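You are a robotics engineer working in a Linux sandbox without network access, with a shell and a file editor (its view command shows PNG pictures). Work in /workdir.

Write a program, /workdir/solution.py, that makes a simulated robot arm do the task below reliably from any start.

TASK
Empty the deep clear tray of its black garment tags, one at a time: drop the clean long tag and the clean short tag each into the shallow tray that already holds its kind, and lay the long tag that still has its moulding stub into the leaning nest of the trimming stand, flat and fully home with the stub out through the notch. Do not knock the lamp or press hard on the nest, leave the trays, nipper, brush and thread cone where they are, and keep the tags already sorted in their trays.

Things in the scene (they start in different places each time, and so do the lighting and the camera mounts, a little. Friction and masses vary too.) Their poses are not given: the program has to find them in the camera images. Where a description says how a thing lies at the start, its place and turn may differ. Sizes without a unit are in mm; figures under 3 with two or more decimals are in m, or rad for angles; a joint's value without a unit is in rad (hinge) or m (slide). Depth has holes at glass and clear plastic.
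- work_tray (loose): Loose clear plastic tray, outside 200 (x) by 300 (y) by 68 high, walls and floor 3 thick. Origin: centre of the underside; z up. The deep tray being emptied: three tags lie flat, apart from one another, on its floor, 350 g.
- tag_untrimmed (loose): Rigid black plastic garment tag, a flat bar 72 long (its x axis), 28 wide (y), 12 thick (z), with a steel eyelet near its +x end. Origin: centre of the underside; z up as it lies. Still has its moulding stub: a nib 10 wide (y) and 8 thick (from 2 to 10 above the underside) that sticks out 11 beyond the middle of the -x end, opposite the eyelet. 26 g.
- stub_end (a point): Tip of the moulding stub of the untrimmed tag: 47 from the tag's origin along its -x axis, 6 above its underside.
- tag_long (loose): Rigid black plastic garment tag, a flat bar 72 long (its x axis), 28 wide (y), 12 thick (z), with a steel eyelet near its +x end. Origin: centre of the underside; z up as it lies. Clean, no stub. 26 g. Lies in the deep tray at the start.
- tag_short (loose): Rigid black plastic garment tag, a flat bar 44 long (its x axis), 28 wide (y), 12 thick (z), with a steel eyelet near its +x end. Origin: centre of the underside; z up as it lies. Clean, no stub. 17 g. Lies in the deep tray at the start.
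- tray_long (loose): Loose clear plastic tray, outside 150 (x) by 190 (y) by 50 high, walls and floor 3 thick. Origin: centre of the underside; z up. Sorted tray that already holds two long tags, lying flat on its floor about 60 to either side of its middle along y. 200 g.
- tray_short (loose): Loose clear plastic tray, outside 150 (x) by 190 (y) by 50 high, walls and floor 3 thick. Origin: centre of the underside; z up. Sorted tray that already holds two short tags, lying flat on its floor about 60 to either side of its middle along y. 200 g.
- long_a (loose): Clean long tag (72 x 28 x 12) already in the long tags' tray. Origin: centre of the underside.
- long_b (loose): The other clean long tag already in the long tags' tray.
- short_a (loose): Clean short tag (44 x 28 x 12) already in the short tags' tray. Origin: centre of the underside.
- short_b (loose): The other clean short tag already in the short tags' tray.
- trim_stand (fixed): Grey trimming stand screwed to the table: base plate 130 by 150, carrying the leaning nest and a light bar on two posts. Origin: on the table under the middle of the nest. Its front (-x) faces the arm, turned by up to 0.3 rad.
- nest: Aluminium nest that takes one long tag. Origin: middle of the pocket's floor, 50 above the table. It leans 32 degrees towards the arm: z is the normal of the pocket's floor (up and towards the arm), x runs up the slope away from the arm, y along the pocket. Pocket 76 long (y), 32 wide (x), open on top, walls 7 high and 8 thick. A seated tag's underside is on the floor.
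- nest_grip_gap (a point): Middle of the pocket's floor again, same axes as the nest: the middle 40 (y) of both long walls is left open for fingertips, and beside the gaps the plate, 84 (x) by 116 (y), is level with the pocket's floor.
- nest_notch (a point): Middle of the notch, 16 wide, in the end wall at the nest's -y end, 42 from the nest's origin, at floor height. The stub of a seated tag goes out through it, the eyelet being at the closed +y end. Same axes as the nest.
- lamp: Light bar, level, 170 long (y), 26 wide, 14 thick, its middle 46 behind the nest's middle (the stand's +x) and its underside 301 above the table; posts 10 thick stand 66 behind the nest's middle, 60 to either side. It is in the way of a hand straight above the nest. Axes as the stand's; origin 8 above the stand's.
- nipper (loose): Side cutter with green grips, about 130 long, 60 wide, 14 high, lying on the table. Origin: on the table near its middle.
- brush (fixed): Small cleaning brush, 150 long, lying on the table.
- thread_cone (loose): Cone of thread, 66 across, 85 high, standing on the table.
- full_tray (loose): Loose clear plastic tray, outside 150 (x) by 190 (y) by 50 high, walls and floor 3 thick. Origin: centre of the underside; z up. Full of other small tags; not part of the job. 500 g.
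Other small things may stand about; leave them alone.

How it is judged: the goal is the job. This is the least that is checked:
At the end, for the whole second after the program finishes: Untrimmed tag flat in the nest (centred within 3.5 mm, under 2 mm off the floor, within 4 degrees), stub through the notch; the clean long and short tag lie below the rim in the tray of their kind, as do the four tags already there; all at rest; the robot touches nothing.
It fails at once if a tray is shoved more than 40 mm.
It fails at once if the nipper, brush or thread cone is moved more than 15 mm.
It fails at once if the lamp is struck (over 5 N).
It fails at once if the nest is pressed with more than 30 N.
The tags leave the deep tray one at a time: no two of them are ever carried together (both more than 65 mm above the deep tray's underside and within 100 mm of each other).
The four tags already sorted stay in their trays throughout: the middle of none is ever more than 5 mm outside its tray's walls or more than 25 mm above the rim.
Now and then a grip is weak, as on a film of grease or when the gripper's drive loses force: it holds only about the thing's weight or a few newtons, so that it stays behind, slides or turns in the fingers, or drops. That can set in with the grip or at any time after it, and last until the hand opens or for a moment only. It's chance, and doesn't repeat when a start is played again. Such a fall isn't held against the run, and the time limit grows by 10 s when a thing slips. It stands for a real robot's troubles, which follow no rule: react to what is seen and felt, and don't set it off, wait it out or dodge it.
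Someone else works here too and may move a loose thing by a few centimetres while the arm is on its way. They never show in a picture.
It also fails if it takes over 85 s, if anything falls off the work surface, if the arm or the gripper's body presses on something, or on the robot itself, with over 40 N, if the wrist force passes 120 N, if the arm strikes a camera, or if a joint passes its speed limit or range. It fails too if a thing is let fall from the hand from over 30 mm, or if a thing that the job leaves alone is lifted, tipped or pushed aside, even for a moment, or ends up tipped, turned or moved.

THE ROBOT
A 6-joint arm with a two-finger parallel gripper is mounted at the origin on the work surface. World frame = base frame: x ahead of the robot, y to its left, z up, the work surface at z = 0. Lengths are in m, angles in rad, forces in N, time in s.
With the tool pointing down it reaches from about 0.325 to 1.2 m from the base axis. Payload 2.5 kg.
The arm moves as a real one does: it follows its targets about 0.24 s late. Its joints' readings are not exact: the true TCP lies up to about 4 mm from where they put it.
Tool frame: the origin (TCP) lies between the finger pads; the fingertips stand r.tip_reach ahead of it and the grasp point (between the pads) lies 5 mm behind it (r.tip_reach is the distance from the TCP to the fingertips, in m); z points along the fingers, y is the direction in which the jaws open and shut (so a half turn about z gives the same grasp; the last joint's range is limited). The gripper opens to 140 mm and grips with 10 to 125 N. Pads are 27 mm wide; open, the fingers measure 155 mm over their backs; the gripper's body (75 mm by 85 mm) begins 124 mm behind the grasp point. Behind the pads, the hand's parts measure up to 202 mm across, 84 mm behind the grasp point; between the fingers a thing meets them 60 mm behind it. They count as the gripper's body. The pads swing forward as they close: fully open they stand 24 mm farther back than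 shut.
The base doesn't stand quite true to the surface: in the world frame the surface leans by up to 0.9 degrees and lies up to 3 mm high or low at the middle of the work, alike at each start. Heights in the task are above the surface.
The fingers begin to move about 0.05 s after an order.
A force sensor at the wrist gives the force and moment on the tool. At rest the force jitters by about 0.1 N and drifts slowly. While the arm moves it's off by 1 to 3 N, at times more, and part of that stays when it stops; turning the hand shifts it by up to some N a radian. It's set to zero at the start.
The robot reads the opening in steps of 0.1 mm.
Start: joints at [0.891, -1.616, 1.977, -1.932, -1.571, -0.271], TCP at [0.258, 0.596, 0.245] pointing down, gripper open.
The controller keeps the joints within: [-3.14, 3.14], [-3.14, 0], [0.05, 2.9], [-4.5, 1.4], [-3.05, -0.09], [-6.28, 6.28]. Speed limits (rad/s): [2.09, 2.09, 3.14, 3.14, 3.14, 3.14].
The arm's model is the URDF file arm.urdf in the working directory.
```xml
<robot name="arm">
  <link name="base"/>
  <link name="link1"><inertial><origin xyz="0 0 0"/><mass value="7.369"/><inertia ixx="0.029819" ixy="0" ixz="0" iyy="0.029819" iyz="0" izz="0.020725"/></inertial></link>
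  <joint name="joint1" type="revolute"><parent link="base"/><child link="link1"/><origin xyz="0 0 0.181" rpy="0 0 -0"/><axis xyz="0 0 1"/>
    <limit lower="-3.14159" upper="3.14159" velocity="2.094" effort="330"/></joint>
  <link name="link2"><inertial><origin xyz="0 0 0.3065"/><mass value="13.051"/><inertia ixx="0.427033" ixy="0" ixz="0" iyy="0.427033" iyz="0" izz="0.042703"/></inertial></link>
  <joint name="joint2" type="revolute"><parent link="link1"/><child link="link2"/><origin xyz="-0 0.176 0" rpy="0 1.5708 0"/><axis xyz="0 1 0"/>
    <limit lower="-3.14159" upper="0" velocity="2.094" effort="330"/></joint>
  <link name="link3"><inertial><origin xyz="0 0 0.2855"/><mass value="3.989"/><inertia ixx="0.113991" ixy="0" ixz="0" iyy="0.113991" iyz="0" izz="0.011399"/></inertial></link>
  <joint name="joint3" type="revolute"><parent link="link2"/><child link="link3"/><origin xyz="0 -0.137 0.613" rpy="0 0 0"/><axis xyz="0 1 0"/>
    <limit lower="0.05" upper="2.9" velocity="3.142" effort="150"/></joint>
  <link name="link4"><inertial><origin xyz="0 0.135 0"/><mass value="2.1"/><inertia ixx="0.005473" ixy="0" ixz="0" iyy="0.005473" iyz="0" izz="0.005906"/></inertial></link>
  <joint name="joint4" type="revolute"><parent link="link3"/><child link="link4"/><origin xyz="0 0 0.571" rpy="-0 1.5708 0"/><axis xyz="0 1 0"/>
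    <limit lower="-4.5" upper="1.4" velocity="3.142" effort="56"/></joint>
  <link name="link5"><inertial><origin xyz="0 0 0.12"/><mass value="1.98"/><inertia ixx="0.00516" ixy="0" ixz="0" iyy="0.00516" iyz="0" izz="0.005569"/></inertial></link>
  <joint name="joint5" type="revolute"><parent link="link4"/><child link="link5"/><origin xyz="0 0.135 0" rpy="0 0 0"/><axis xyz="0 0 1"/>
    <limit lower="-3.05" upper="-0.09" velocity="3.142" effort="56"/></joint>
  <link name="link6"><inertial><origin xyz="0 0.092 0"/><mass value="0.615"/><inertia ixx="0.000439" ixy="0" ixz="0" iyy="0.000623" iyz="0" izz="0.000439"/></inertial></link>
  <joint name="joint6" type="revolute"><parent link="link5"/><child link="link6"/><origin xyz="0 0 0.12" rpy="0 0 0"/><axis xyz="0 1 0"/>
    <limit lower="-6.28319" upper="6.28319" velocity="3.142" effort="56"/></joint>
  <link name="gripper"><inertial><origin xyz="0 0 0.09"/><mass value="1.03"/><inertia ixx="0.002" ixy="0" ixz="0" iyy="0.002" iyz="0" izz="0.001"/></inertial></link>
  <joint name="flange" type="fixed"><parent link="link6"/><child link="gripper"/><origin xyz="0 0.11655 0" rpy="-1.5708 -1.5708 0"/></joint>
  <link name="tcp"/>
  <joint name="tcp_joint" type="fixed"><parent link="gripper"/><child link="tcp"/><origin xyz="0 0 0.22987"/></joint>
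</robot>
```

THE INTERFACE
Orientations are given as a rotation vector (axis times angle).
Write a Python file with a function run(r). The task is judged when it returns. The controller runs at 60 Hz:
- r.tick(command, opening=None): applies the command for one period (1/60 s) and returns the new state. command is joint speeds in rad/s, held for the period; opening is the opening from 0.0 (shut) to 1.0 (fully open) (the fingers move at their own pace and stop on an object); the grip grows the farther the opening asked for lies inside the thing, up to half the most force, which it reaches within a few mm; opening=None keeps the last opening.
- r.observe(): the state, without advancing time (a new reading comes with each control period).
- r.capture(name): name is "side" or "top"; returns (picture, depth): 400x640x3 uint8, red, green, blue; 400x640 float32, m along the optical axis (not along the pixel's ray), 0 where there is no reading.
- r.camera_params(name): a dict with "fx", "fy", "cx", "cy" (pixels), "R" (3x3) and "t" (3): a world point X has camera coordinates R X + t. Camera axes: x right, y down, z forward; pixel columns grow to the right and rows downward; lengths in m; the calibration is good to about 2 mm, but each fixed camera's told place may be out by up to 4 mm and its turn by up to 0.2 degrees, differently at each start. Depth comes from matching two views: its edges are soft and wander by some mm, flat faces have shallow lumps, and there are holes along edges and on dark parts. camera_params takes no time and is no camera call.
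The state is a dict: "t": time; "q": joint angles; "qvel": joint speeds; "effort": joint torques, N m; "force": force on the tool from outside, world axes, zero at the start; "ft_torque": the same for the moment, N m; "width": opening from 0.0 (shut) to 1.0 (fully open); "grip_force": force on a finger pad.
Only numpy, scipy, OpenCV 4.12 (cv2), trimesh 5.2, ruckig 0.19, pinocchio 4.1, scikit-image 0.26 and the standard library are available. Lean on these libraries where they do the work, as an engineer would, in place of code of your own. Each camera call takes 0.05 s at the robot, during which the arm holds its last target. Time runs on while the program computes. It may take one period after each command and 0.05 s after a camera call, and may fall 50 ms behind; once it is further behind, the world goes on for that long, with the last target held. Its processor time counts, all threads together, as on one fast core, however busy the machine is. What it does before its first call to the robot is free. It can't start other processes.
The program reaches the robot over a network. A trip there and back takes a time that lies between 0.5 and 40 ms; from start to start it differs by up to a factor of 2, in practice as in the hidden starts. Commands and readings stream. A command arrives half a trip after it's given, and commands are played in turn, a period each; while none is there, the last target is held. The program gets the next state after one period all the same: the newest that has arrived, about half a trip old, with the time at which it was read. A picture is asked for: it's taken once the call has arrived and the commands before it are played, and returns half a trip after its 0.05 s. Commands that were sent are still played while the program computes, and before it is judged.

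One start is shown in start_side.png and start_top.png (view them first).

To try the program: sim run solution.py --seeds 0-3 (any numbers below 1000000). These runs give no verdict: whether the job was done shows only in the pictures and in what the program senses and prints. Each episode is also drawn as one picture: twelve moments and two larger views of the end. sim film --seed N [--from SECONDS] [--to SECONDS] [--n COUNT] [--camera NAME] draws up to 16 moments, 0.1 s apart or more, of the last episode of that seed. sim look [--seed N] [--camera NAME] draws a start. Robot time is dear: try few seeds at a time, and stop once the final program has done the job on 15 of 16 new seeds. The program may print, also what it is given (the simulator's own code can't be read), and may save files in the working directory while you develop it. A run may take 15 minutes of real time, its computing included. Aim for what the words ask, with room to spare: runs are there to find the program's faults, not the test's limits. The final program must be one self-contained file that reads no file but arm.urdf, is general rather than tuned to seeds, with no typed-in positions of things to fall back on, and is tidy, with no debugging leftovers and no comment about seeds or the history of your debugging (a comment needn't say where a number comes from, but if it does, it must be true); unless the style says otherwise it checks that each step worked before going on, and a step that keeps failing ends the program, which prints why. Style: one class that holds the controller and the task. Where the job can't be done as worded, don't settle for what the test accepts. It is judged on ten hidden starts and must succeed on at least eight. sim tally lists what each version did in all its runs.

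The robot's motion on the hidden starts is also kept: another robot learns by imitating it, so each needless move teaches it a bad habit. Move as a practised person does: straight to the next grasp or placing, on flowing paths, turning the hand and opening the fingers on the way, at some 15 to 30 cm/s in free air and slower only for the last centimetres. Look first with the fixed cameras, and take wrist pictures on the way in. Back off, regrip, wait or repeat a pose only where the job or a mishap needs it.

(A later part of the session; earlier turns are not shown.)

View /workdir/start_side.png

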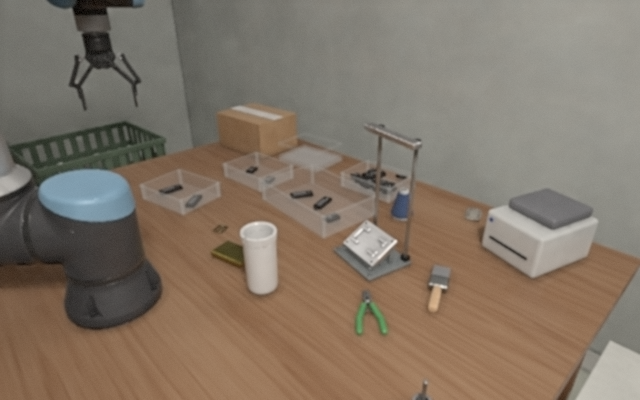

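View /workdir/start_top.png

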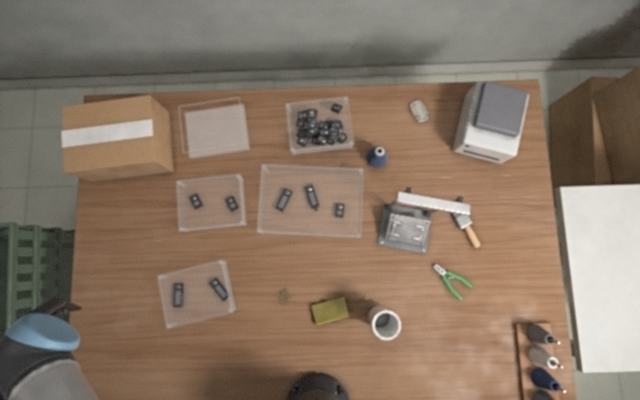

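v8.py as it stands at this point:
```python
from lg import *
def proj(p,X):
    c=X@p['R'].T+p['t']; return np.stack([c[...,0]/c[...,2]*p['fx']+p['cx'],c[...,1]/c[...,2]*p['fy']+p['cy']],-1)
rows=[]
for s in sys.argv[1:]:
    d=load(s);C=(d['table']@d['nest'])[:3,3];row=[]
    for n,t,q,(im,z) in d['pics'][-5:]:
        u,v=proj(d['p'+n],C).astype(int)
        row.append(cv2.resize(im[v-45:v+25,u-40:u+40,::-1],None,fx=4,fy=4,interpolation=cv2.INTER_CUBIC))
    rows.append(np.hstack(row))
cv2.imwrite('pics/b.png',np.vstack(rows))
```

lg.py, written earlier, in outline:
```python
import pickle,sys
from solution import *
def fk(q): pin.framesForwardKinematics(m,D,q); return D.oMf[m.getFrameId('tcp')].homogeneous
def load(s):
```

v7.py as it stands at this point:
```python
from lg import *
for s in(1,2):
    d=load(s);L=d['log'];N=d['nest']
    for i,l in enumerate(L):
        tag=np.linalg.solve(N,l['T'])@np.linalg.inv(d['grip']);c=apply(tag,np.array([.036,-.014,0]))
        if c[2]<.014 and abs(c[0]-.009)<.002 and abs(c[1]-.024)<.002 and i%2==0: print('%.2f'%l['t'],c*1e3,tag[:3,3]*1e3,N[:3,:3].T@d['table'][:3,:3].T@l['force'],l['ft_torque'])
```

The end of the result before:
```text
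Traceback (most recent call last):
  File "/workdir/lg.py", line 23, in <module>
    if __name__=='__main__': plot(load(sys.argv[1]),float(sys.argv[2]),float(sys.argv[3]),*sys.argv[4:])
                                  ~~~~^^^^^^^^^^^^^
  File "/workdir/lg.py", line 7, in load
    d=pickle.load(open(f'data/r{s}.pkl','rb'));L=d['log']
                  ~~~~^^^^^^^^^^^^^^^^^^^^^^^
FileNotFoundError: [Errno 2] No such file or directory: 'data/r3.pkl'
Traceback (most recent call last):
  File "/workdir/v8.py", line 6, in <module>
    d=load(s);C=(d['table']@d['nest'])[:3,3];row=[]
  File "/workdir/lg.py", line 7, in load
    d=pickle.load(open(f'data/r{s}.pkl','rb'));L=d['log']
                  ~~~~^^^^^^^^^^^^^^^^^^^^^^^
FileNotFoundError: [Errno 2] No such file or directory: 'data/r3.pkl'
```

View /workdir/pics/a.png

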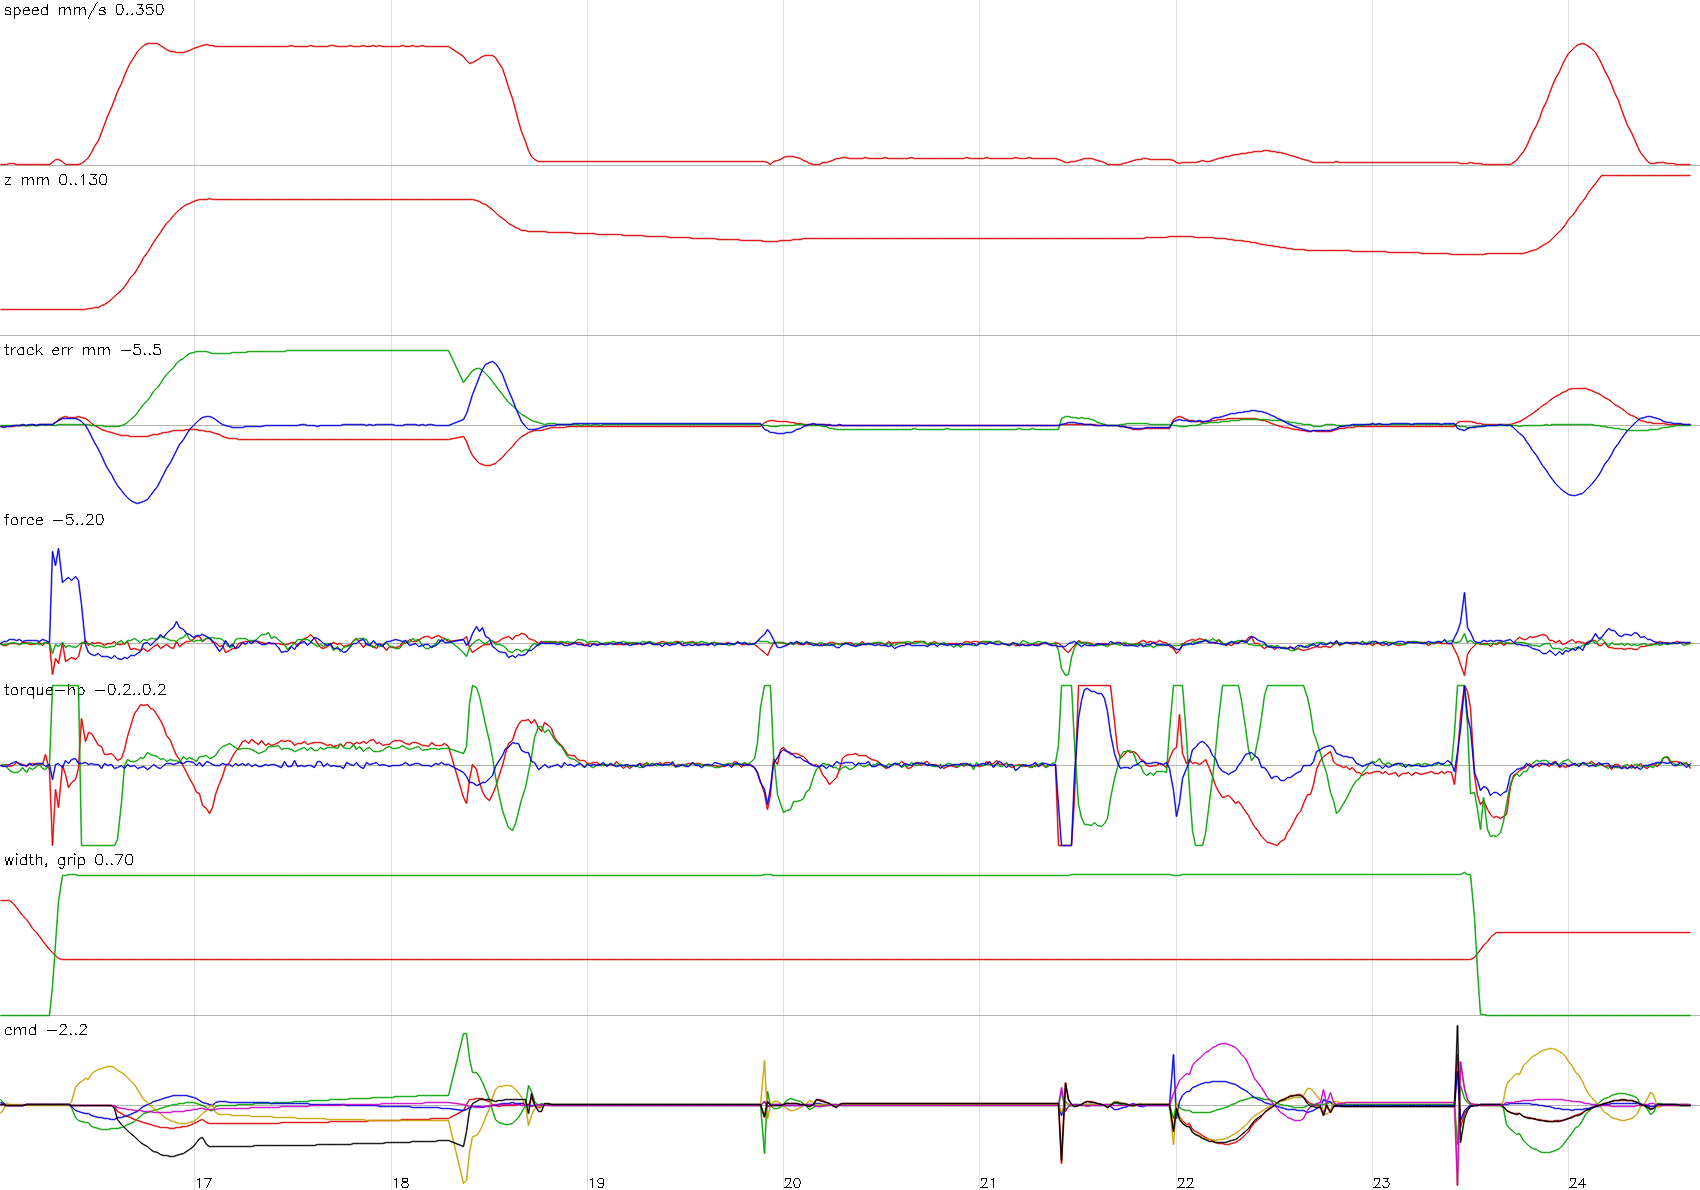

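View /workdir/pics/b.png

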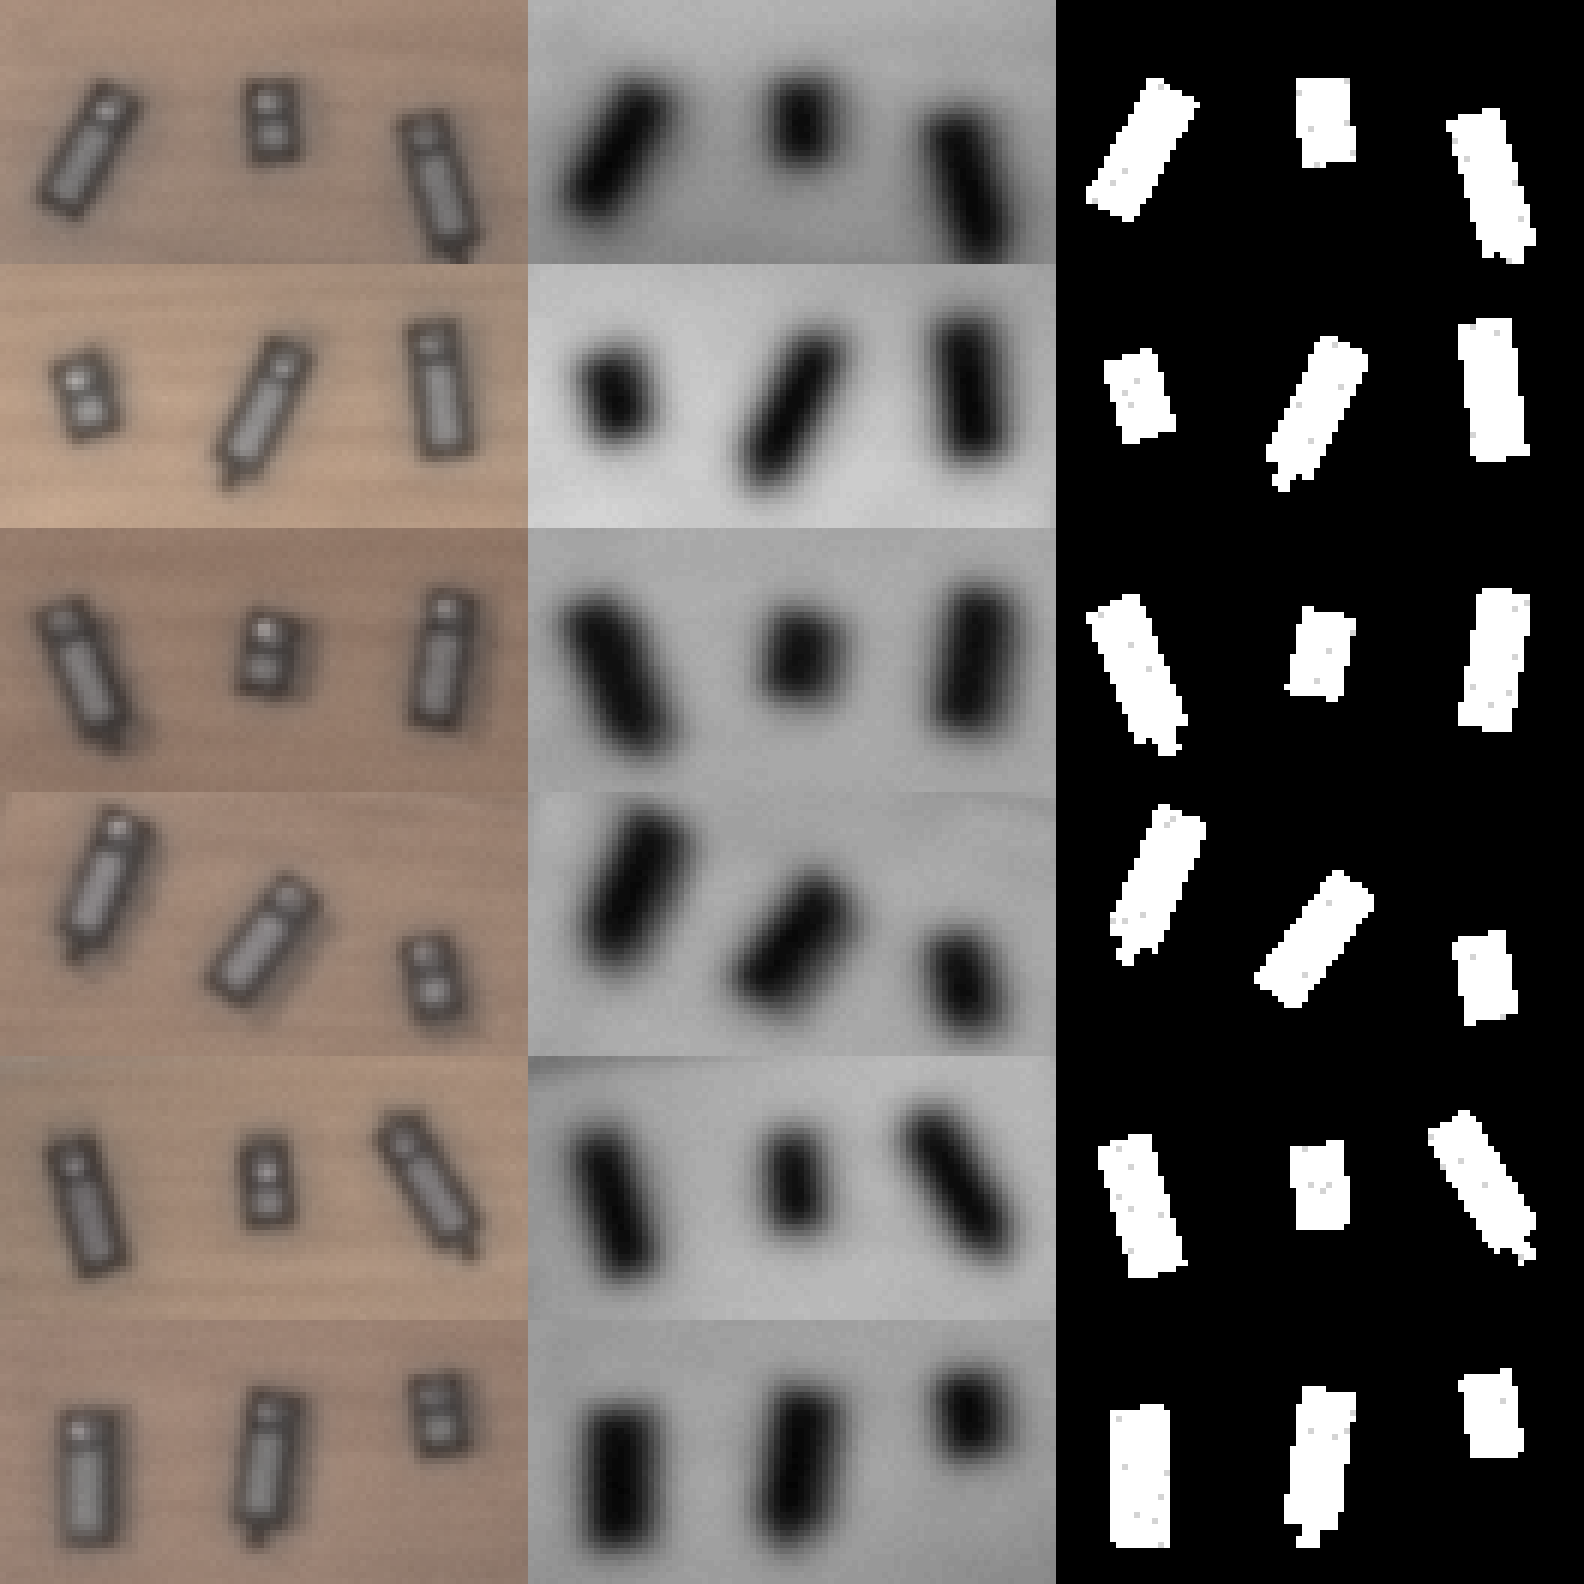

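```bash
cd /workdir; grep -A18 "^seed 3:" out.txt; grep drawn out.txt; python3 v8.py 1 2 4 5; cp $(grep "seed 3 drawn" out.txt | awk '{print $NF}') pics/a.png
```

View /workdir/pics/a.png

View /workdir/pics/b.png

```text
seed 3: stopped at 28.29 s: the force at the wrist passed 120 N (28.29 s, 0.07 s of it while the program computed)
  peaks (forces smoothed over 0.04 s; joint_speed as a share of its limit): {'wrist_N': 124.81, 'joint_speed': 0.46}
  printed:
    floor 0.0022073529447635713
    long width 0.024073 61.19724891271687 5.2833
    spot 0.012000000000000004 0.0 0.3 0.01296526448173091
    put True
    short width 0.024073 61.290467977523804 11.5833
    spot 0.024 0.0 0.3 0.014565000467947797
    put True
    untrimmed width 0.024073 61.3717246055603 18.5417
    False
    False
    False
    HOME [14.62 17.34 -9.  ] 27.7417
seed 4: ran (26.93 s, 0.17 s of it while the program computed)
  peaks (forces smoothed over 0.04 s; joint_speed as a share of its limit): {'wrist_N': 19.57, 'joint_speed': 0.35}
  printed:
    floor 0.0026122600706066914
seed 1 drawn, picture: /workdir/pics/film_16_1.png
seed 2 drawn, picture: /workdir/pics/film_16_2.png
seed 3 drawn, picture: /workdir/pics/film_16_3.png
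seed 4 drawn, picture: /workdir/pics/film_16_4.png
seed 5 drawn, picture: /workdir/pics/film_16_5.png
```

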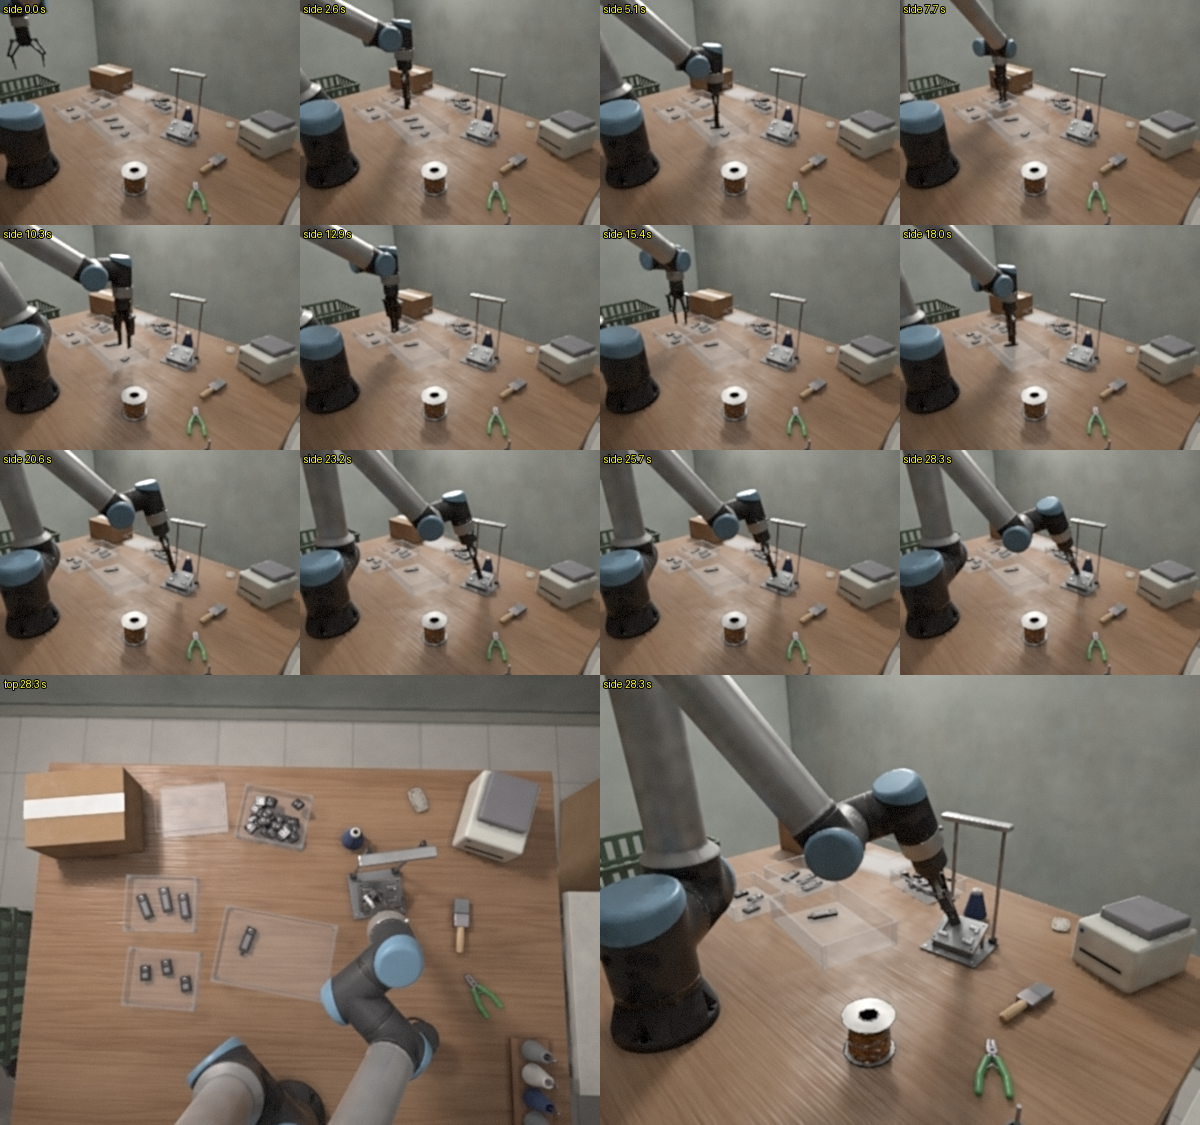

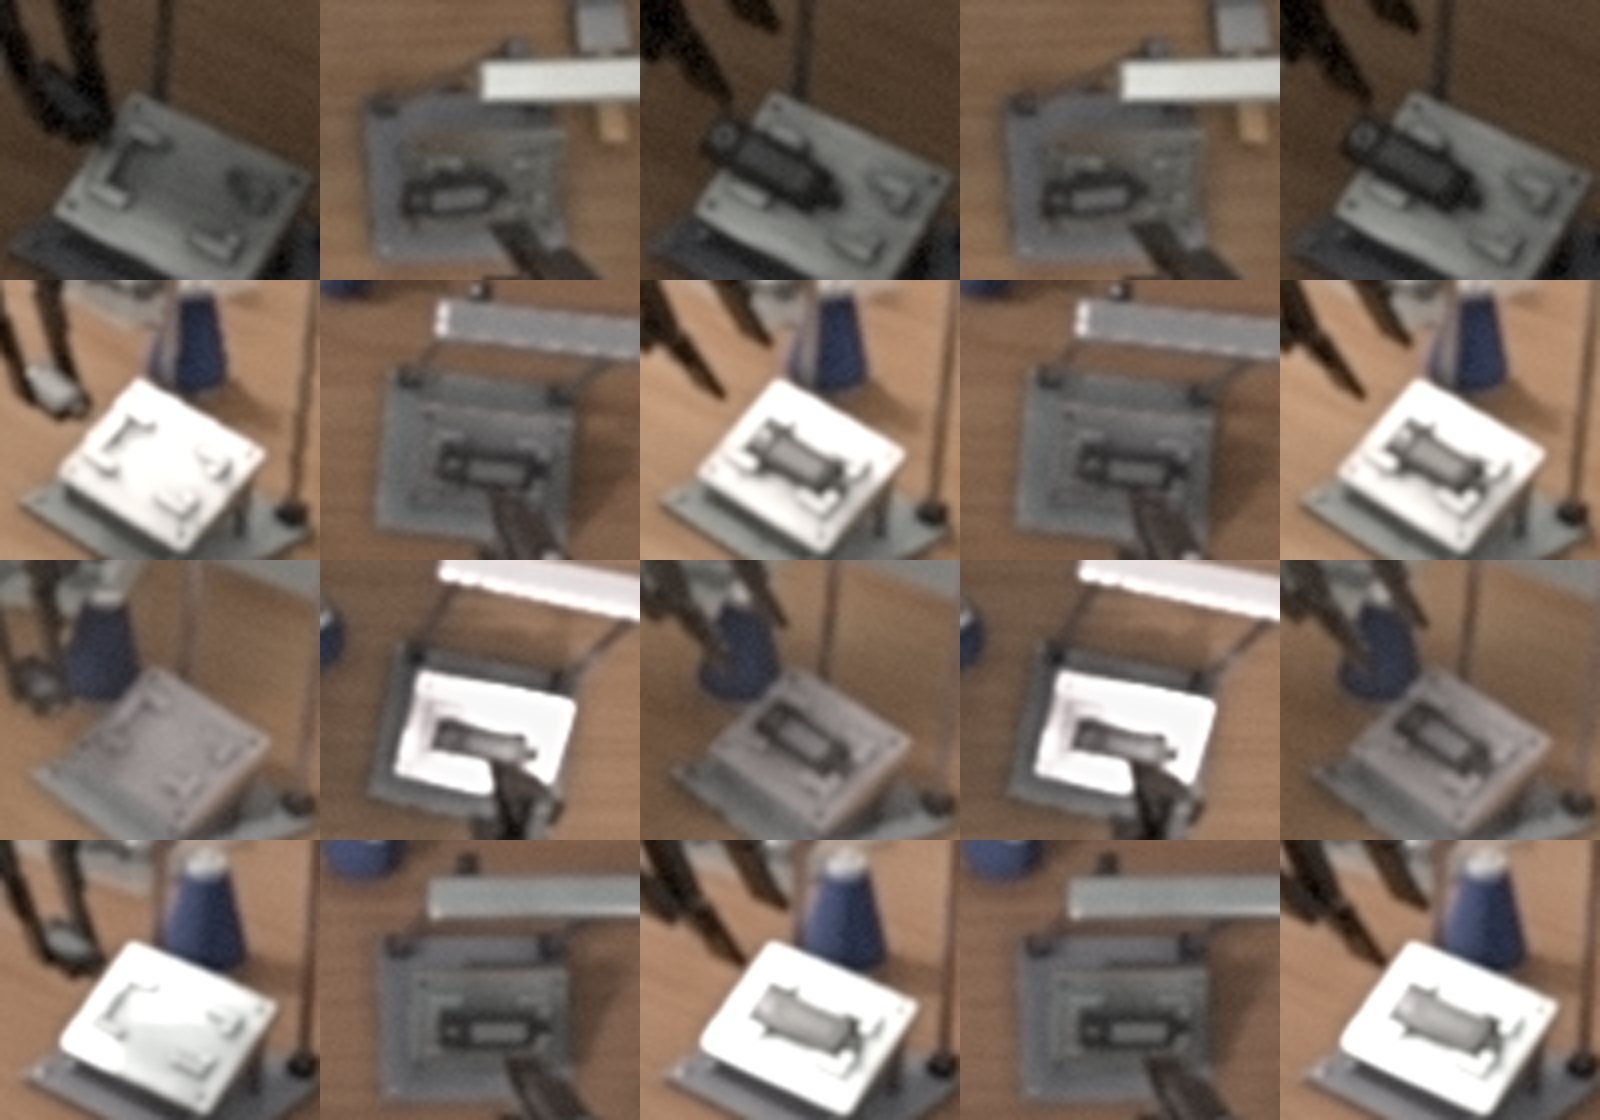

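```bash
cd /workdir; cat > v7.py <<'E'
from lg import *
for s in sys.argv[1:]:
    d=load(s);L=d['log'];N=d['nest'];print(s)
    for i,l in enumerate(L):
        tag=np.linalg.solve(N,l['T'])@np.linalg.inv(d['grip']);c=apply(tag,np.array([.036,-.014,0]))
        f=l['force']-np.mean([k['force'] for k in L[max(i-20,0):max(i-8,1)]],0);tq=l['ft_torque']-np.mean([k['ft_torque'] for k in L[max(i-20,0):max(i-8,1)]],0)
        if c[2]<.014 and np.linalg.norm(c)<.07 and np.linalg.norm(f)>1.2: print('%.2f'%l['t'],c*1e3,N[:3,:3].T@d['table'][:3,:3].T@f,N[:3,:3].T@tq)
E
python3 v7.py 1 2 4 5
```

```text
1
21.07 [ 9.51 26.38 13.61] [-0.3  -0.22 -2.62] [ 0.08 -0.06 -0.02]
21.09 [ 9.21 25.77 12.28] [ 0.03  0.05 -3.35] [ 0.11 -0.08 -0.03]
21.11 [ 8.98 25.31 11.26] [ 0.22  0.61 -3.28] [ 0.14 -0.08 -0.02]
21.12 [ 8.8  24.95 10.55] [ 0.29  0.92 -3.04] [ 0.14 -0.09 -0.03]
21.14 [ 8.72 24.71 10.13] [ 0.01  0.76 -3.07] [ 0.16 -0.08 -0.05]
21.16 [ 8.66 24.52  9.91] [ 0.35  0.96 -2.6 ] [ 0.17 -0.08 -0.05]
21.18 [ 8.64 24.37  9.81] [ 0.25  1.14 -2.08] [ 0.15 -0.04 -0.05]
21.19 [ 8.67 24.31  9.74] [ 0.46  1.27 -1.06] [ 0.15 -0.02 -0.06]
21.21 [ 8.75 24.27  9.67] [ 0.66  1.22 -0.54] [ 0.16 -0.04 -0.05]
21.23 [ 8.8  24.23  9.58] [ 0.28  1.15 -0.6 ] [ 0.15 -0.03 -0.05]
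21.24 [ 8.84 24.19  9.48] [ 0.77  1.05 -0.02] [ 0.14 -0.02 -0.05]
21.26 [ 8.86 24.14  9.37] [0.39 1.18 0.22] [ 0.13 -0.   -0.05]
21.27 [ 8.88 24.11  9.25] [0.51 1.24 0.65] [ 0.11  0.01 -0.05]
21.29 [ 8.9  24.08  9.13] [0.65 1.06 0.89] [ 0.09  0.02 -0.05]
21.31 [ 8.91 24.07  9.01] [0.38 0.76 1.19] [ 0.08  0.02 -0.04]
21.32 [ 8.92 24.06  8.88] [0.33 0.77 1.16] [ 0.06  0.03 -0.04]
21.34 [ 8.92 24.04  8.76] [0.04 0.81 1.13] [ 0.07  0.03 -0.03]
21.36 [ 8.93 24.05  8.61] [0.18 0.78 0.96] [ 0.05  0.03 -0.02]
26.46 [29.33 52.82  7.45] [ 0.93  0.84 -0.14] [ 0.05 -0.04  0.02]
26.48 [29.34 52.92  7.46] [ 0.69  1.21 -0.32] [ 0.04 -0.02  0.02]
26.68 [29.58 53.36  8.36] [-0.81 -1.05  1.09] [-0.27  0.48  0.12]
26.69 [29.52 53.37  8.45] [-1.21 -1.06  1.6 ] [-0.3   0.53  0.12]
26.71 [29.44 53.38  8.54] [-1.4  -1.11  1.48] [-0.33  0.57  0.13]
26.73 [29.35 53.37  8.64] [-1.39 -1.13  1.01] [-0.34  0.6   0.13]
26.74 [29.26 53.36  8.72] [-1.29 -1.48  1.08] [-0.35  0.62  0.14]
26.76 [29.13 53.36  8.77] [-1.18 -1.27  0.82] [-0.37  0.64  0.14]
26.77 [29.   53.36  8.8 ] [-1.27 -1.4   0.99] [-0.36  0.64  0.14]
26.79 [28.89 53.34  8.88] [-1.53 -1.08  0.79] [-0.35  0.64  0.13]
26.81 [28.8  53.31  8.95] [-1.32 -1.46  0.57] [-0.36  0.64  0.14]
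26.82 [28.76 53.21  9.05] [-1.75 -1.21  0.77] [-0.36  0.62  0.14]
26.84 [28.64 53.22  9.08] [-1.7  -1.07  0.37] [-0.33  0.61  0.13]
26.86 [28.54 53.23  9.11] [-1.22 -0.76  0.05] [-0.32  0.58  0.12]
26.88 [28.47 53.22  9.16] [-1.37 -0.58  0.24] [-0.29  0.55  0.12]
26.89 [28.41 53.22  9.21] [-1.22 -0.52  0.14] [-0.27  0.51  0.11]
27.02 [28.2  53.31  9.11] [ 0.64  0.87 -0.7 ] [-0.02  0.11  0.06]
27.04 [28.24 53.32  9.06] [ 0.87  0.76 -0.36] [0.   0.06 0.06]
27.06 [28.28 53.33  9.  ] [ 1.03  1.03 -0.38] [-0.   -0.    0.05]
27.07 [28.33 53.32  8.96] [ 1.2   0.94 -0.54] [ 0.01 -0.05  0.05]
27.09 [28.38 53.31  8.92] [ 1.05  0.68 -0.37] [ 0.01 -0.06  0.04]
27.16 [28.51 53.33  8.69] [ 1.19  0.41 -0.53] [ 0.02 -0.09  0.04]
28.27 [28.51 53.47  6.62] [-0.02 -0.67 -1.09] [-0.   -0.02 -0.  ]
28.29 [28.47 53.5   7.19] [ 0.37 -0.53 -1.25] [-0.01 -0.02  0.  ]
28.31 [28.45 53.52  8.  ] [-0.05 -0.03 -1.4 ] [-0.01 -0.03 -0.  ]
28.32 [28.42 53.58  9.02] [ 0.25 -0.55 -1.7 ] [-0.01 -0.02 -0.  ]
28.34 [28.38 53.62 10.31] [ 0.38 -0.24 -2.14] [-0.   -0.02  0.  ]
28.36 [28.35 53.66 11.89] [ 0.29 -0.39 -2.33] [ 0.   -0.02 -0.01]
28.38 [28.33 53.7  13.75] [-0.14 -0.44 -2.02] [-0.   -0.06 -0.  ]
2
18.65 [ 8.31 26.28 12.92] [-0.21 -0.79 -3.07] [ 0.09 -0.11 -0.  ]
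18.67 [ 8.35 25.57 11.73] [ 0.01 -1.06 -3.22] [ 0.11 -0.11 -0.02]
18.68 [ 8.36 25.03 10.88] [ 0.09 -0.69 -2.96] [ 0.12 -0.1  -0.03]
18.70 [ 8.41 24.63 10.34] [-0.05 -0.85 -2.05] [ 0.14 -0.08 -0.03]
18.72 [ 8.5  24.37 10.09] [-0.15 -0.23 -1.81] [ 0.13 -0.06 -0.04]
18.73 [ 8.54 24.21  9.93] [-0.09 -0.03 -1.25] [ 0.15 -0.02 -0.05]
18.82 [ 8.82 24.07  9.39] [0.08 0.86 1.14] [ 0.15  0.08 -0.07]
18.83 [ 8.85 24.05  9.26] [0.16 0.7  1.46] [ 0.13  0.08 -0.06]
18.85 [ 8.88 24.03  9.13] [0.04 0.84 1.47] [ 0.11  0.09 -0.06]
18.87 [ 8.89 24.01  9.01] [0.11 1.08 1.71] [ 0.1   0.1  -0.06]
18.88 [ 8.9  24.01  8.87] [-0.12  0.9   1.49] [ 0.09  0.09 -0.05]
18.90 [ 8.92 24.    8.75] [-0.22  0.99  1.51] [ 0.07  0.09 -0.05]
18.92 [ 8.93 23.99  8.61] [-0.26  0.91  1.56] [ 0.06  0.08 -0.04]
18.93 [ 8.94 24.    8.49] [-0.05  0.76  1.53] [ 0.06  0.08 -0.05]
18.95 [ 8.95 24.    8.36] [-0.2   1.06  1.05] [ 0.05  0.07 -0.03]
18.97 [ 8.95 23.98  8.23] [-0.24  0.9   0.89] [ 0.04  0.05 -0.03]
18.98 [ 8.96 24.    8.1 ] [-0.63  0.76  0.83] [ 0.04  0.03 -0.03]
19.88 [ 8.97 24.01  0.91] [-0.18  0.16  1.45] [-0.07  0.14 -0.01]
19.90 [ 8.97 23.99  0.79] [-0.36  0.18  1.93] [-0.11  0.25 -0.  ]
19.92 [ 8.99 23.97  0.67] [-0.39  0.1   2.81] [-0.18  0.38 -0.01]
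19.93 [ 8.98 23.95  0.61] [0.14 0.02 1.78] [-0.11  0.21  0.  ]
21.40 [ 8.94 41.58  3.11] [-0.02 -1.21 -0.41] [-0.42  0.01  0.14]
21.42 [ 8.95 41.78  3.12] [-0.05 -4.06 -0.24] [-1.45  0.12  0.46]
21.43 [ 9.   41.89  3.17] [-0.49 -6.2   0.02] [-2.12  0.28  0.65]
21.45 [ 9.03 41.89  3.22] [-0.59 -5.07  0.64] [-1.92  0.32  0.58]
21.47 [ 9.01 41.72  3.24] [-0.22 -2.38  0.51] [-0.85  0.17  0.25]
21.62 [ 8.95 40.03  3.11] [ 0.21  1.4  -0.11] [ 0.52 -0.08 -0.15]
21.63 [ 8.97 39.92  3.11] [ 0.19  1.24 -0.2 ] [ 0.54 -0.08 -0.17]
21.67 [ 8.96 39.86  3.11] [0.21 1.46 0.39] [ 0.56 -0.08 -0.17]
21.68 [ 8.95 39.86  3.1 ] [0.29 1.54 0.13] [ 0.58 -0.08 -0.18]
21.70 [ 8.96 39.88  3.11] [0.41 1.47 0.11] [ 0.58 -0.07 -0.18]
21.72 [ 8.94 39.89  3.1 ] [0.31 1.32 0.27] [ 0.58 -0.06 -0.19]
21.73 [ 9.   39.9   3.11] [ 0.07  1.81 -0.15] [ 0.58 -0.04 -0.19]
21.75 [ 9.05 39.96  3.09] [-0.22  1.56 -0.05] [ 0.56 -0.04 -0.18]
22.00 [11.91 39.91  3.09] [-1.82 -0.28  0.12] [-0.08  0.72 -0.1 ]
22.02 [11.99 39.88  3.1 ] [-1.38 -0.23 -0.08] [ 0.01  0.71 -0.11]
22.15 [11.63 40.05  3.12] [0.68 0.93 0.37] [ 0.05 -0.03  0.01]
22.18 [11.75 40.1   3.18] [0.52 1.14 0.29] [-0.    0.03  0.03]
22.38 [12.11 40.77  3.95] [ 1.1  -0.41  0.53] [-0.17  0.19  0.13]
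22.50 [11.53 40.89  4.55] [-1.28 -0.9  -0.09] [-0.29  0.34  0.16]
22.52 [11.4  40.88  4.61] [-1.02 -0.68 -0.24] [-0.3   0.36  0.16]
22.53 [11.27 40.88  4.65] [-1.12 -1.04 -0.17] [-0.3   0.38  0.15]
22.55 [11.15 40.85  4.7 ] [-1.22 -0.79 -0.44] [-0.31  0.41  0.15]
22.57 [11.02 40.84  4.73] [-1.3  -0.92 -0.38] [-0.3   0.42  0.15]
22.58 [10.91 40.81  4.76] [-0.98 -1.24 -0.49] [-0.3   0.44  0.14]
22.60 [10.8  40.78  4.78] [-1.39 -1.32 -0.5 ] [-0.29  0.44  0.14]
22.62 [10.72 40.76  4.8 ] [-0.94 -0.94 -0.12] [-0.28  0.44  0.13]
22.65 [10.58 40.69  4.83] [-1.18 -0.59 -0.11] [-0.24  0.41  0.12]
22.82 [10.67 40.66  4.64] [1.42 0.8  0.38] [ 0.   -0.05  0.05]
22.87 [10.86 40.65  4.52] [1.07 0.73 0.07] [ 0.03 -0.08  0.04]
23.42 [11.   40.73  2.44] [-0.46 -0.06  1.27] [-0.07  0.08  0.02]
23.43 [11.01 40.71  2.39] [-0.7  -0.15  2.47] [0.01 0.24 0.03]
23.45 [11.01 40.7   2.34] [-1.09 -0.03  4.39] [0.11 0.38 0.04]
23.47 [11.04 40.69  2.32] [-1.89  0.95 10.31] [ 0.75  0.57 -0.01]
23.48 [11.1  40.61  2.37] [-0.31 -0.06  2.88] [0.2  0.12 0.02]
23.50 [11.1  40.65  2.42] [-0.11  0.23  1.93] [ 0.16 -0.03  0.01]
23.62 [11.   40.73  2.62] [ 0.44 -0.22 -1.39] [-0.08 -0.16  0.01]
23.63 [11.   40.74  2.62] [ 0.34 -0.34 -1.42] [-0.1  -0.17  0.  ]
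23.65 [11.02 40.73  2.63] [ 0.59  0.   -1.73] [-0.11 -0.16 -0.  ]
23.67 [11.   40.74  2.63] [ 0.27 -0.21 -1.65] [-0.11 -0.17  0.  ]
23.68 [11.02 40.73  2.64] [ 0.57 -0.1  -1.73] [-0.12 -0.17  0.  ]
23.70 [11.01 40.75  2.64] [ 0.55 -0.26 -1.59] [-0.12 -0.17  0.  ]
23.72 [11.01 40.72  2.69] [ 0.42 -0.23 -1.95] [-0.12 -0.17 -0.01]
23.73 [10.95 40.69  2.79] [ 0.65  0.04 -2.59] [-0.13 -0.16 -0.  ]
23.75 [10.94 40.69  3.03] [ 0.99  0.05 -2.74] [-0.12 -0.17 -0.  ]
23.77 [10.91 40.71  3.41] [ 0.56  0.13 -2.64] [-0.12 -0.15 -0.  ]
23.78 [10.87 40.72  3.99] [ 0.65 -0.08 -2.5 ] [-0.11 -0.13  0.  ]
23.80 [10.82 40.76  4.78] [ 0.83 -0.22 -2.46] [-0.1  -0.09 -0.  ]
23.82 [10.79 40.77  5.82] [ 0.39 -0.22 -1.88] [-0.05 -0.04 -0.  ]
23.83 [10.75 40.79  7.12] [ 0.4  -0.28 -1.93] [-0.02 -0.01  0.  ]
23.85 [10.7  40.83  8.69] [ 0.45 -0.44 -2.07] [-0.01 -0.01  0.01]
23.87 [10.67 40.84 10.55] [ 0.35 -0.08 -2.39] [-0.   -0.01  0.  ]
23.88 [10.64 40.87 12.71] [ 0.07  0.12 -2.23] [-0.01 -0.    0.  ]
4
18.27 [ 7.68 25.55 13.11] [-0.66 -0.53 -3.89] [ 0.14 -0.11 -0.02]
18.29 [ 7.92 25.02 11.81] [-1.11 -0.62 -4.07] [ 0.15 -0.1  -0.03]
18.31 [ 8.1  24.63 10.9 ] [-0.97 -0.58 -3.75] [ 0.16 -0.09 -0.04]
18.32 [ 8.28 24.36 10.35] [-0.83 -0.01 -2.81] [ 0.16 -0.06 -0.04]
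18.34 [ 8.38 24.18 10.  ] [-0.69  0.13 -2.54] [ 0.16 -0.02 -0.05]
18.36 [ 8.45 24.06  9.83] [-0.77  0.21 -2.13] [ 0.15  0.02 -0.06]
18.38 [ 8.53 24.    9.73] [-0.78  0.39 -0.85] [ 0.11  0.06 -0.06]
18.41 [ 8.68 24.03  9.56] [-0.63  0.68  0.8 ] [ 0.13  0.1  -0.07]
18.43 [ 8.75 24.05  9.46] [-0.64  1.14  0.87] [ 0.12  0.12 -0.07]
18.44 [ 8.8  24.07  9.34] [-0.33  0.7   1.3 ] [ 0.11  0.13 -0.08]
18.46 [ 8.83 24.05  9.22] [-0.51  0.86  1.84] [ 0.08  0.15 -0.07]
18.48 [ 8.86 24.03  9.1 ] [-0.46  1.33  1.91] [ 0.07  0.14 -0.06]
18.49 [ 8.88 24.01  8.98] [-0.41  0.79  1.95] [ 0.06  0.15 -0.07]
18.51 [ 8.89 24.01  8.85] [0.15 0.89 2.08] [ 0.04  0.14 -0.06]
18.52 [ 8.91 24.    8.73] [-0.24  0.45  2.  ] [ 0.03  0.13 -0.05]
18.54 [ 8.92 23.99  8.6 ] [-0.14  1.11  2.12] [ 0.02  0.12 -0.05]
18.56 [ 8.94 24.    8.47] [-0.25  0.56  1.88] [ 0.02  0.1  -0.04]
18.57 [ 8.94 24.    8.34] [-0.41  0.38  1.58] [ 0.01  0.08 -0.03]
18.59 [ 8.95 24.    8.21] [-0.27  0.39  1.3 ] [ 0.    0.07 -0.03]
19.77 [ 8.98 23.99 -1.21] [-0.12 -0.2   1.76] [-0.11  0.19  0.01]
19.79 [ 8.98 23.98 -1.27] [0.55 0.07 1.26] [-0.06  0.02  0.03]
21.01 [ 8.91 37.84  1.23] [-0.32 -1.25 -0.03] [-0.57  0.01  0.19]
21.02 [ 8.93 38.03  1.25] [-0.8  -3.95  0.54] [-1.41  0.12  0.45]
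21.04 [ 8.95 38.16  1.28] [-0.88 -5.7   0.72] [-2.05  0.25  0.63]
21.06 [ 8.98 38.15  1.32] [-0.63 -4.45  0.56] [-1.92  0.26  0.59]
21.07 [ 8.96 37.98  1.34] [-0.37 -1.98  0.38] [-0.85  0.13  0.26]
21.23 [ 8.92 36.28  1.23] [ 0.56  1.32 -0.2 ] [ 0.52 -0.07 -0.16]
21.24 [ 8.93 36.18  1.23] [ 0.39  1.51 -0.05] [ 0.55 -0.07 -0.17]
21.26 [ 8.92 36.14  1.23] [ 0.17  1.57 -0.17] [ 0.57 -0.07 -0.17]
21.27 [ 8.93 36.12  1.23] [0.23 1.6  0.06] [ 0.57 -0.07 -0.18]
21.29 [ 8.92 36.13  1.22] [0.26 1.31 0.2 ] [ 0.59 -0.06 -0.18]
21.31 [ 8.92 36.13  1.23] [ 0.56  1.51 -0.27] [ 0.6  -0.07 -0.18]
21.32 [ 8.92 36.14  1.23] [ 0.41  1.24 -0.33] [ 0.59 -0.05 -0.17]
21.34 [ 8.96 36.15  1.23] [ 0.07  1.65 -0.4 ] [ 0.6  -0.04 -0.18]
21.36 [ 9.03 36.19  1.22] [-0.28  1.65 -0.3 ] [ 0.56 -0.03 -0.18]
21.38 [ 9.12 36.23  1.21] [-0.12  1.2  -0.09] [ 0.45 -0.02 -0.14]
22.43 [21.7  36.16  1.22] [-1.62 -0.17  0.29] [-0.05  0.6  -0.07]
22.44 [21.82 36.17  1.2 ] [-2.65 -0.12  0.52] [-0.11  0.86 -0.1 ]
22.46 [21.9  36.15  1.2 ] [-1.96  0.05  0.44] [-0.04  0.85 -0.1 ]
22.76 [21.97 36.87  1.71] [-0.18 -0.24  1.29] [-0.11  0.23  0.1 ]
22.77 [21.98 36.92  1.8 ] [0.37 0.33 1.1 ] [-0.11  0.21  0.11]
22.81 [22.   37.03  1.99] [-0.31 -0.26  1.3 ] [-0.12  0.2   0.13]
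22.86 [21.93 37.14  2.3 ] [-0.13 -0.87  0.93] [-0.18  0.07  0.15]
22.88 [21.88 37.16  2.4 ] [ 0.58 -1.13  0.35] [-0.21  0.06  0.16]
22.89 [21.79 37.17  2.5 ] [ 0.5  -1.28  0.47] [-0.22  0.09  0.16]
22.93 [21.54 37.17  2.64] [-0.12 -1.34 -0.21] [-0.25  0.12  0.17]
22.94 [21.42 37.17  2.71] [-0.13 -1.24 -0.7 ] [-0.25  0.14  0.17]
23.06 [20.55 37.    2.9 ] [-0.85 -0.58 -0.65] [-0.28  0.34  0.13]
23.07 [20.46 36.96  2.9 ] [-1.07 -0.7  -0.59] [-0.26  0.34  0.12]
23.26 [20.57 36.91  2.72] [1.13 0.41 0.33] [ 0.01 -0.04  0.05]
23.27 [20.67 36.9   2.69] [1.25 0.52 0.12] [ 0.02 -0.07  0.05]
23.29 [20.75 36.91  2.66] [1.06 0.72 0.36] [ 0.02 -0.08  0.03]
23.31 [20.81 36.92  2.63] [ 1.07  0.65 -0.01] [ 0.02 -0.09  0.04]
24.46 [20.88 36.98  0.49] [ 0.24  0.16 -1.42] [ 0.01 -0.04  0.  ]
24.48 [20.85 37.    1.06] [ 0.4   0.12 -1.71] [-0.01 -0.04 -0.  ]
24.49 [20.81 36.99  1.87] [-0.05  0.18 -1.87] [-0.   -0.03 -0.  ]
24.51 [20.76 37.    2.89] [-0.16  0.46 -1.84] [ 0.   -0.02  0.  ]
24.52 [20.72 37.01  4.19] [-0.13  0.01 -1.73] [-0.   -0.02 -0.  ]
24.54 [20.67 37.02  5.75] [-0.35  0.4  -1.56] [-0.   -0.02  0.  ]
24.56 [20.64 37.04  7.62] [-0.43  0.7  -2.14] [-0.01 -0.02  0.  ]
24.57 [20.61 37.05  9.78] [-0.82  0.67 -2.11] [-0.01  0.    0.  ]
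24.59 [20.57 37.05 12.23] [-0.48  0.43 -2.08] [ 0.01 -0.01  0.  ]
5
18.77 [ 9.4  26.93 13.7 ] [-0.01 -0.72 -2.6 ] [ 0.06 -0.06 -0.01]
18.79 [ 9.13 26.14 12.36] [ 0.14 -0.18 -2.98] [ 0.09 -0.06 -0.01]
18.81 [ 8.9  25.5  11.33] [-0.13  0.08 -2.57] [ 0.11 -0.08 -0.02]
18.82 [ 8.73 25.03 10.6 ] [-0.4   0.2  -2.15] [ 0.14 -0.09 -0.02]
18.84 [ 8.64 24.71 10.14] [-0.29  0.36 -2.1 ] [ 0.16 -0.07 -0.04]
18.86 [ 8.63 24.48  9.95] [-0.36  0.47 -1.47] [ 0.16 -0.07 -0.05]
18.93 [ 8.75 24.19  9.62] [ 0.12  1.36 -0.06] [ 0.18 -0.02 -0.07]
18.94 [ 8.81 24.17  9.5 ] [0.3  1.28 0.07] [ 0.18 -0.   -0.07]
18.96 [ 8.84 24.15  9.38] [0.08 1.64 0.56] [ 0.15  0.01 -0.06]
18.98 [ 8.87 24.15  9.25] [0.06 1.02 0.9 ] [ 0.14  0.01 -0.06]
18.99 [ 8.89 24.11  9.13] [-0.22  0.86  1.1 ] [ 0.12  0.03 -0.05]
19.01 [ 8.9  24.08  9.01] [-0.21  1.03  1.55] [ 0.1   0.03 -0.05]
19.02 [ 8.92 24.07  8.88] [0.06 1.05 1.45] [ 0.09  0.04 -0.05]
19.04 [ 8.93 24.05  8.76] [0.01 0.95 1.29] [ 0.08  0.04 -0.05]
19.06 [ 8.94 24.05  8.62] [-0.16  1.03  1.33] [ 0.06  0.03 -0.04]
19.07 [ 8.95 24.03  8.49] [-0.09  0.69  1.14] [ 0.06  0.04 -0.03]
20.32 [ 8.98 23.98 -1.48] [0.34 0.26 1.35] [-0.09  0.2  -0.01]
20.34 [ 8.99 23.97 -1.6 ] [0.22 0.18 2.3 ] [-0.13  0.3   0.01]
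20.36 [ 9.   23.94 -1.65] [0.7  0.03 1.82] [-0.07  0.13  0.02]
20.38 [ 8.96 23.92 -1.59] [0.51 0.56 1.1 ] [ 0.02 -0.03 -0.  ]
20.69 [ 8.97 24.56  0.83] [-0.16 -0.93 -0.74] [-0.03 -0.02  0.01]
21.46 [ 8.96 36.06  0.85] [-0.4  -2.62  0.  ] [-1.05  0.07  0.34]
21.48 [ 8.98 36.2   0.89] [-0.7  -4.93  0.35] [-1.71  0.24  0.53]
21.49 [ 9.02 36.21  0.94] [-0.94 -3.59  0.98] [-1.54  0.26  0.47]
21.51 [ 9.02 36.05  0.98] [-0.78 -1.45  0.45] [-0.57  0.1   0.17]
21.74 [ 8.95 34.13  0.84] [-0.13  1.14 -0.35] [ 0.43 -0.05 -0.14]
21.76 [ 8.96 34.15  0.84] [-0.13  1.39 -0.2 ] [ 0.43 -0.04 -0.14]
21.79 [ 9.07 34.21  0.82] [ 0.07  1.12 -0.48] [ 0.43 -0.01 -0.14]
22.56 [18.18 34.15  0.83] [-1.2  -0.43  0.1 ] [-0.03  0.49 -0.06]
22.57 [18.32 34.16  0.83] [-2.19 -0.59  0.17] [-0.11  0.81 -0.09]
22.59 [18.39 34.14  0.83] [-1.7  -0.1   0.35] [ 0.01  0.78 -0.1 ]
22.73 [17.98 34.34  0.84] [ 0.94  0.97 -0.06] [ 0.06 -0.07  0.01]
22.74 [18.04 34.36  0.87] [ 0.83  0.93 -0.53] [ 0.07 -0.08  0.01]
22.76 [18.1  34.38  0.9 ] [ 1.39  0.43 -0.28] [ 0.04 -0.05  0.02]
22.81 [18.24 34.53  0.99] [ 1.02  0.77 -0.29] [-0.02  0.05  0.05]
23.07 [17.96 35.1   2.26] [-1.04 -1.14 -0.28] [-0.32  0.39  0.15]
23.09 [17.84 35.09  2.32] [-0.84 -1.42 -0.19] [-0.3   0.41  0.15]
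23.11 [17.71 35.08  2.37] [-0.82 -1.39 -0.48] [-0.32  0.43  0.14]
23.12 [17.58 35.06  2.41] [-1.19 -1.2   0.22] [-0.33  0.46  0.15]
23.14 [17.48 35.04  2.46] [-1.66 -1.4   0.04] [-0.32  0.45  0.15]
23.16 [17.37 35.02  2.49] [-1.78 -1.09  0.24] [-0.32  0.47  0.14]
23.18 [17.26 35.    2.52] [-1.36 -0.85  0.19] [-0.31  0.47  0.13]
23.19 [17.19 34.97  2.55] [-1.26 -0.36  0.06] [-0.29  0.46  0.14]
23.21 [17.1  34.95  2.57] [-1.12 -0.72  0.17] [-0.27  0.44  0.11]
23.24 [16.99 34.92  2.6 ] [-1.11 -0.71  0.3 ] [-0.22  0.39  0.11]
23.39 [17.1  34.92  2.4 ] [1.52 0.58 0.4 ] [ 0.   -0.04  0.04]
23.41 [17.18 34.9   2.36] [ 1.36  0.42 -0.1 ] [ 0.01 -0.06  0.04]
23.43 [17.22 34.9   2.32] [ 1.38  0.45 -0.04] [ 0.03 -0.07  0.04]
23.44 [17.26 34.92  2.26] [ 1.45  0.25 -0.18] [ 0.03 -0.07  0.03]
23.46 [17.3  34.92  2.21] [1.39 0.49 0.11] [ 0.02 -0.09  0.03]
23.48 [17.33 34.93  2.16] [1.14 0.4  0.32] [ 0.02 -0.08  0.02]
24.59 [17.33 35.    0.11] [-0.07 -0.26 -1.22] [-0.01 -0.04  0.  ]
24.61 [17.28 35.04  0.69] [ 0.19  0.23 -1.62] [-0.   -0.03 -0.01]
24.62 [17.25 35.06  1.48] [ 0.03 -0.06 -1.88] [-0.   -0.03 -0.  ]
24.64 [17.21 35.09  2.52] [-0.04 -0.   -2.28] [ 0.   -0.03  0.  ]
24.66 [17.17 35.12  3.81] [-0.04  0.21 -2.  ] [-0.   -0.03  0.  ]
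24.68 [17.14 35.13  5.39] [ 0.24  0.19 -2.39] [-0.01 -0.04  0.01]
24.69 [17.1  35.17  7.25] [-0.01  0.5  -2.2 ] [ 0.01 -0.01 -0.  ]
24.71 [17.07 35.2   9.41] [ 0.05  0.34 -2.05] [ 0.01 -0.01 -0.  ]
24.73 [17.05 35.23 11.86] [-0.56 -0.32 -2.74] [ 0.01 -0.01 -0.01]
```

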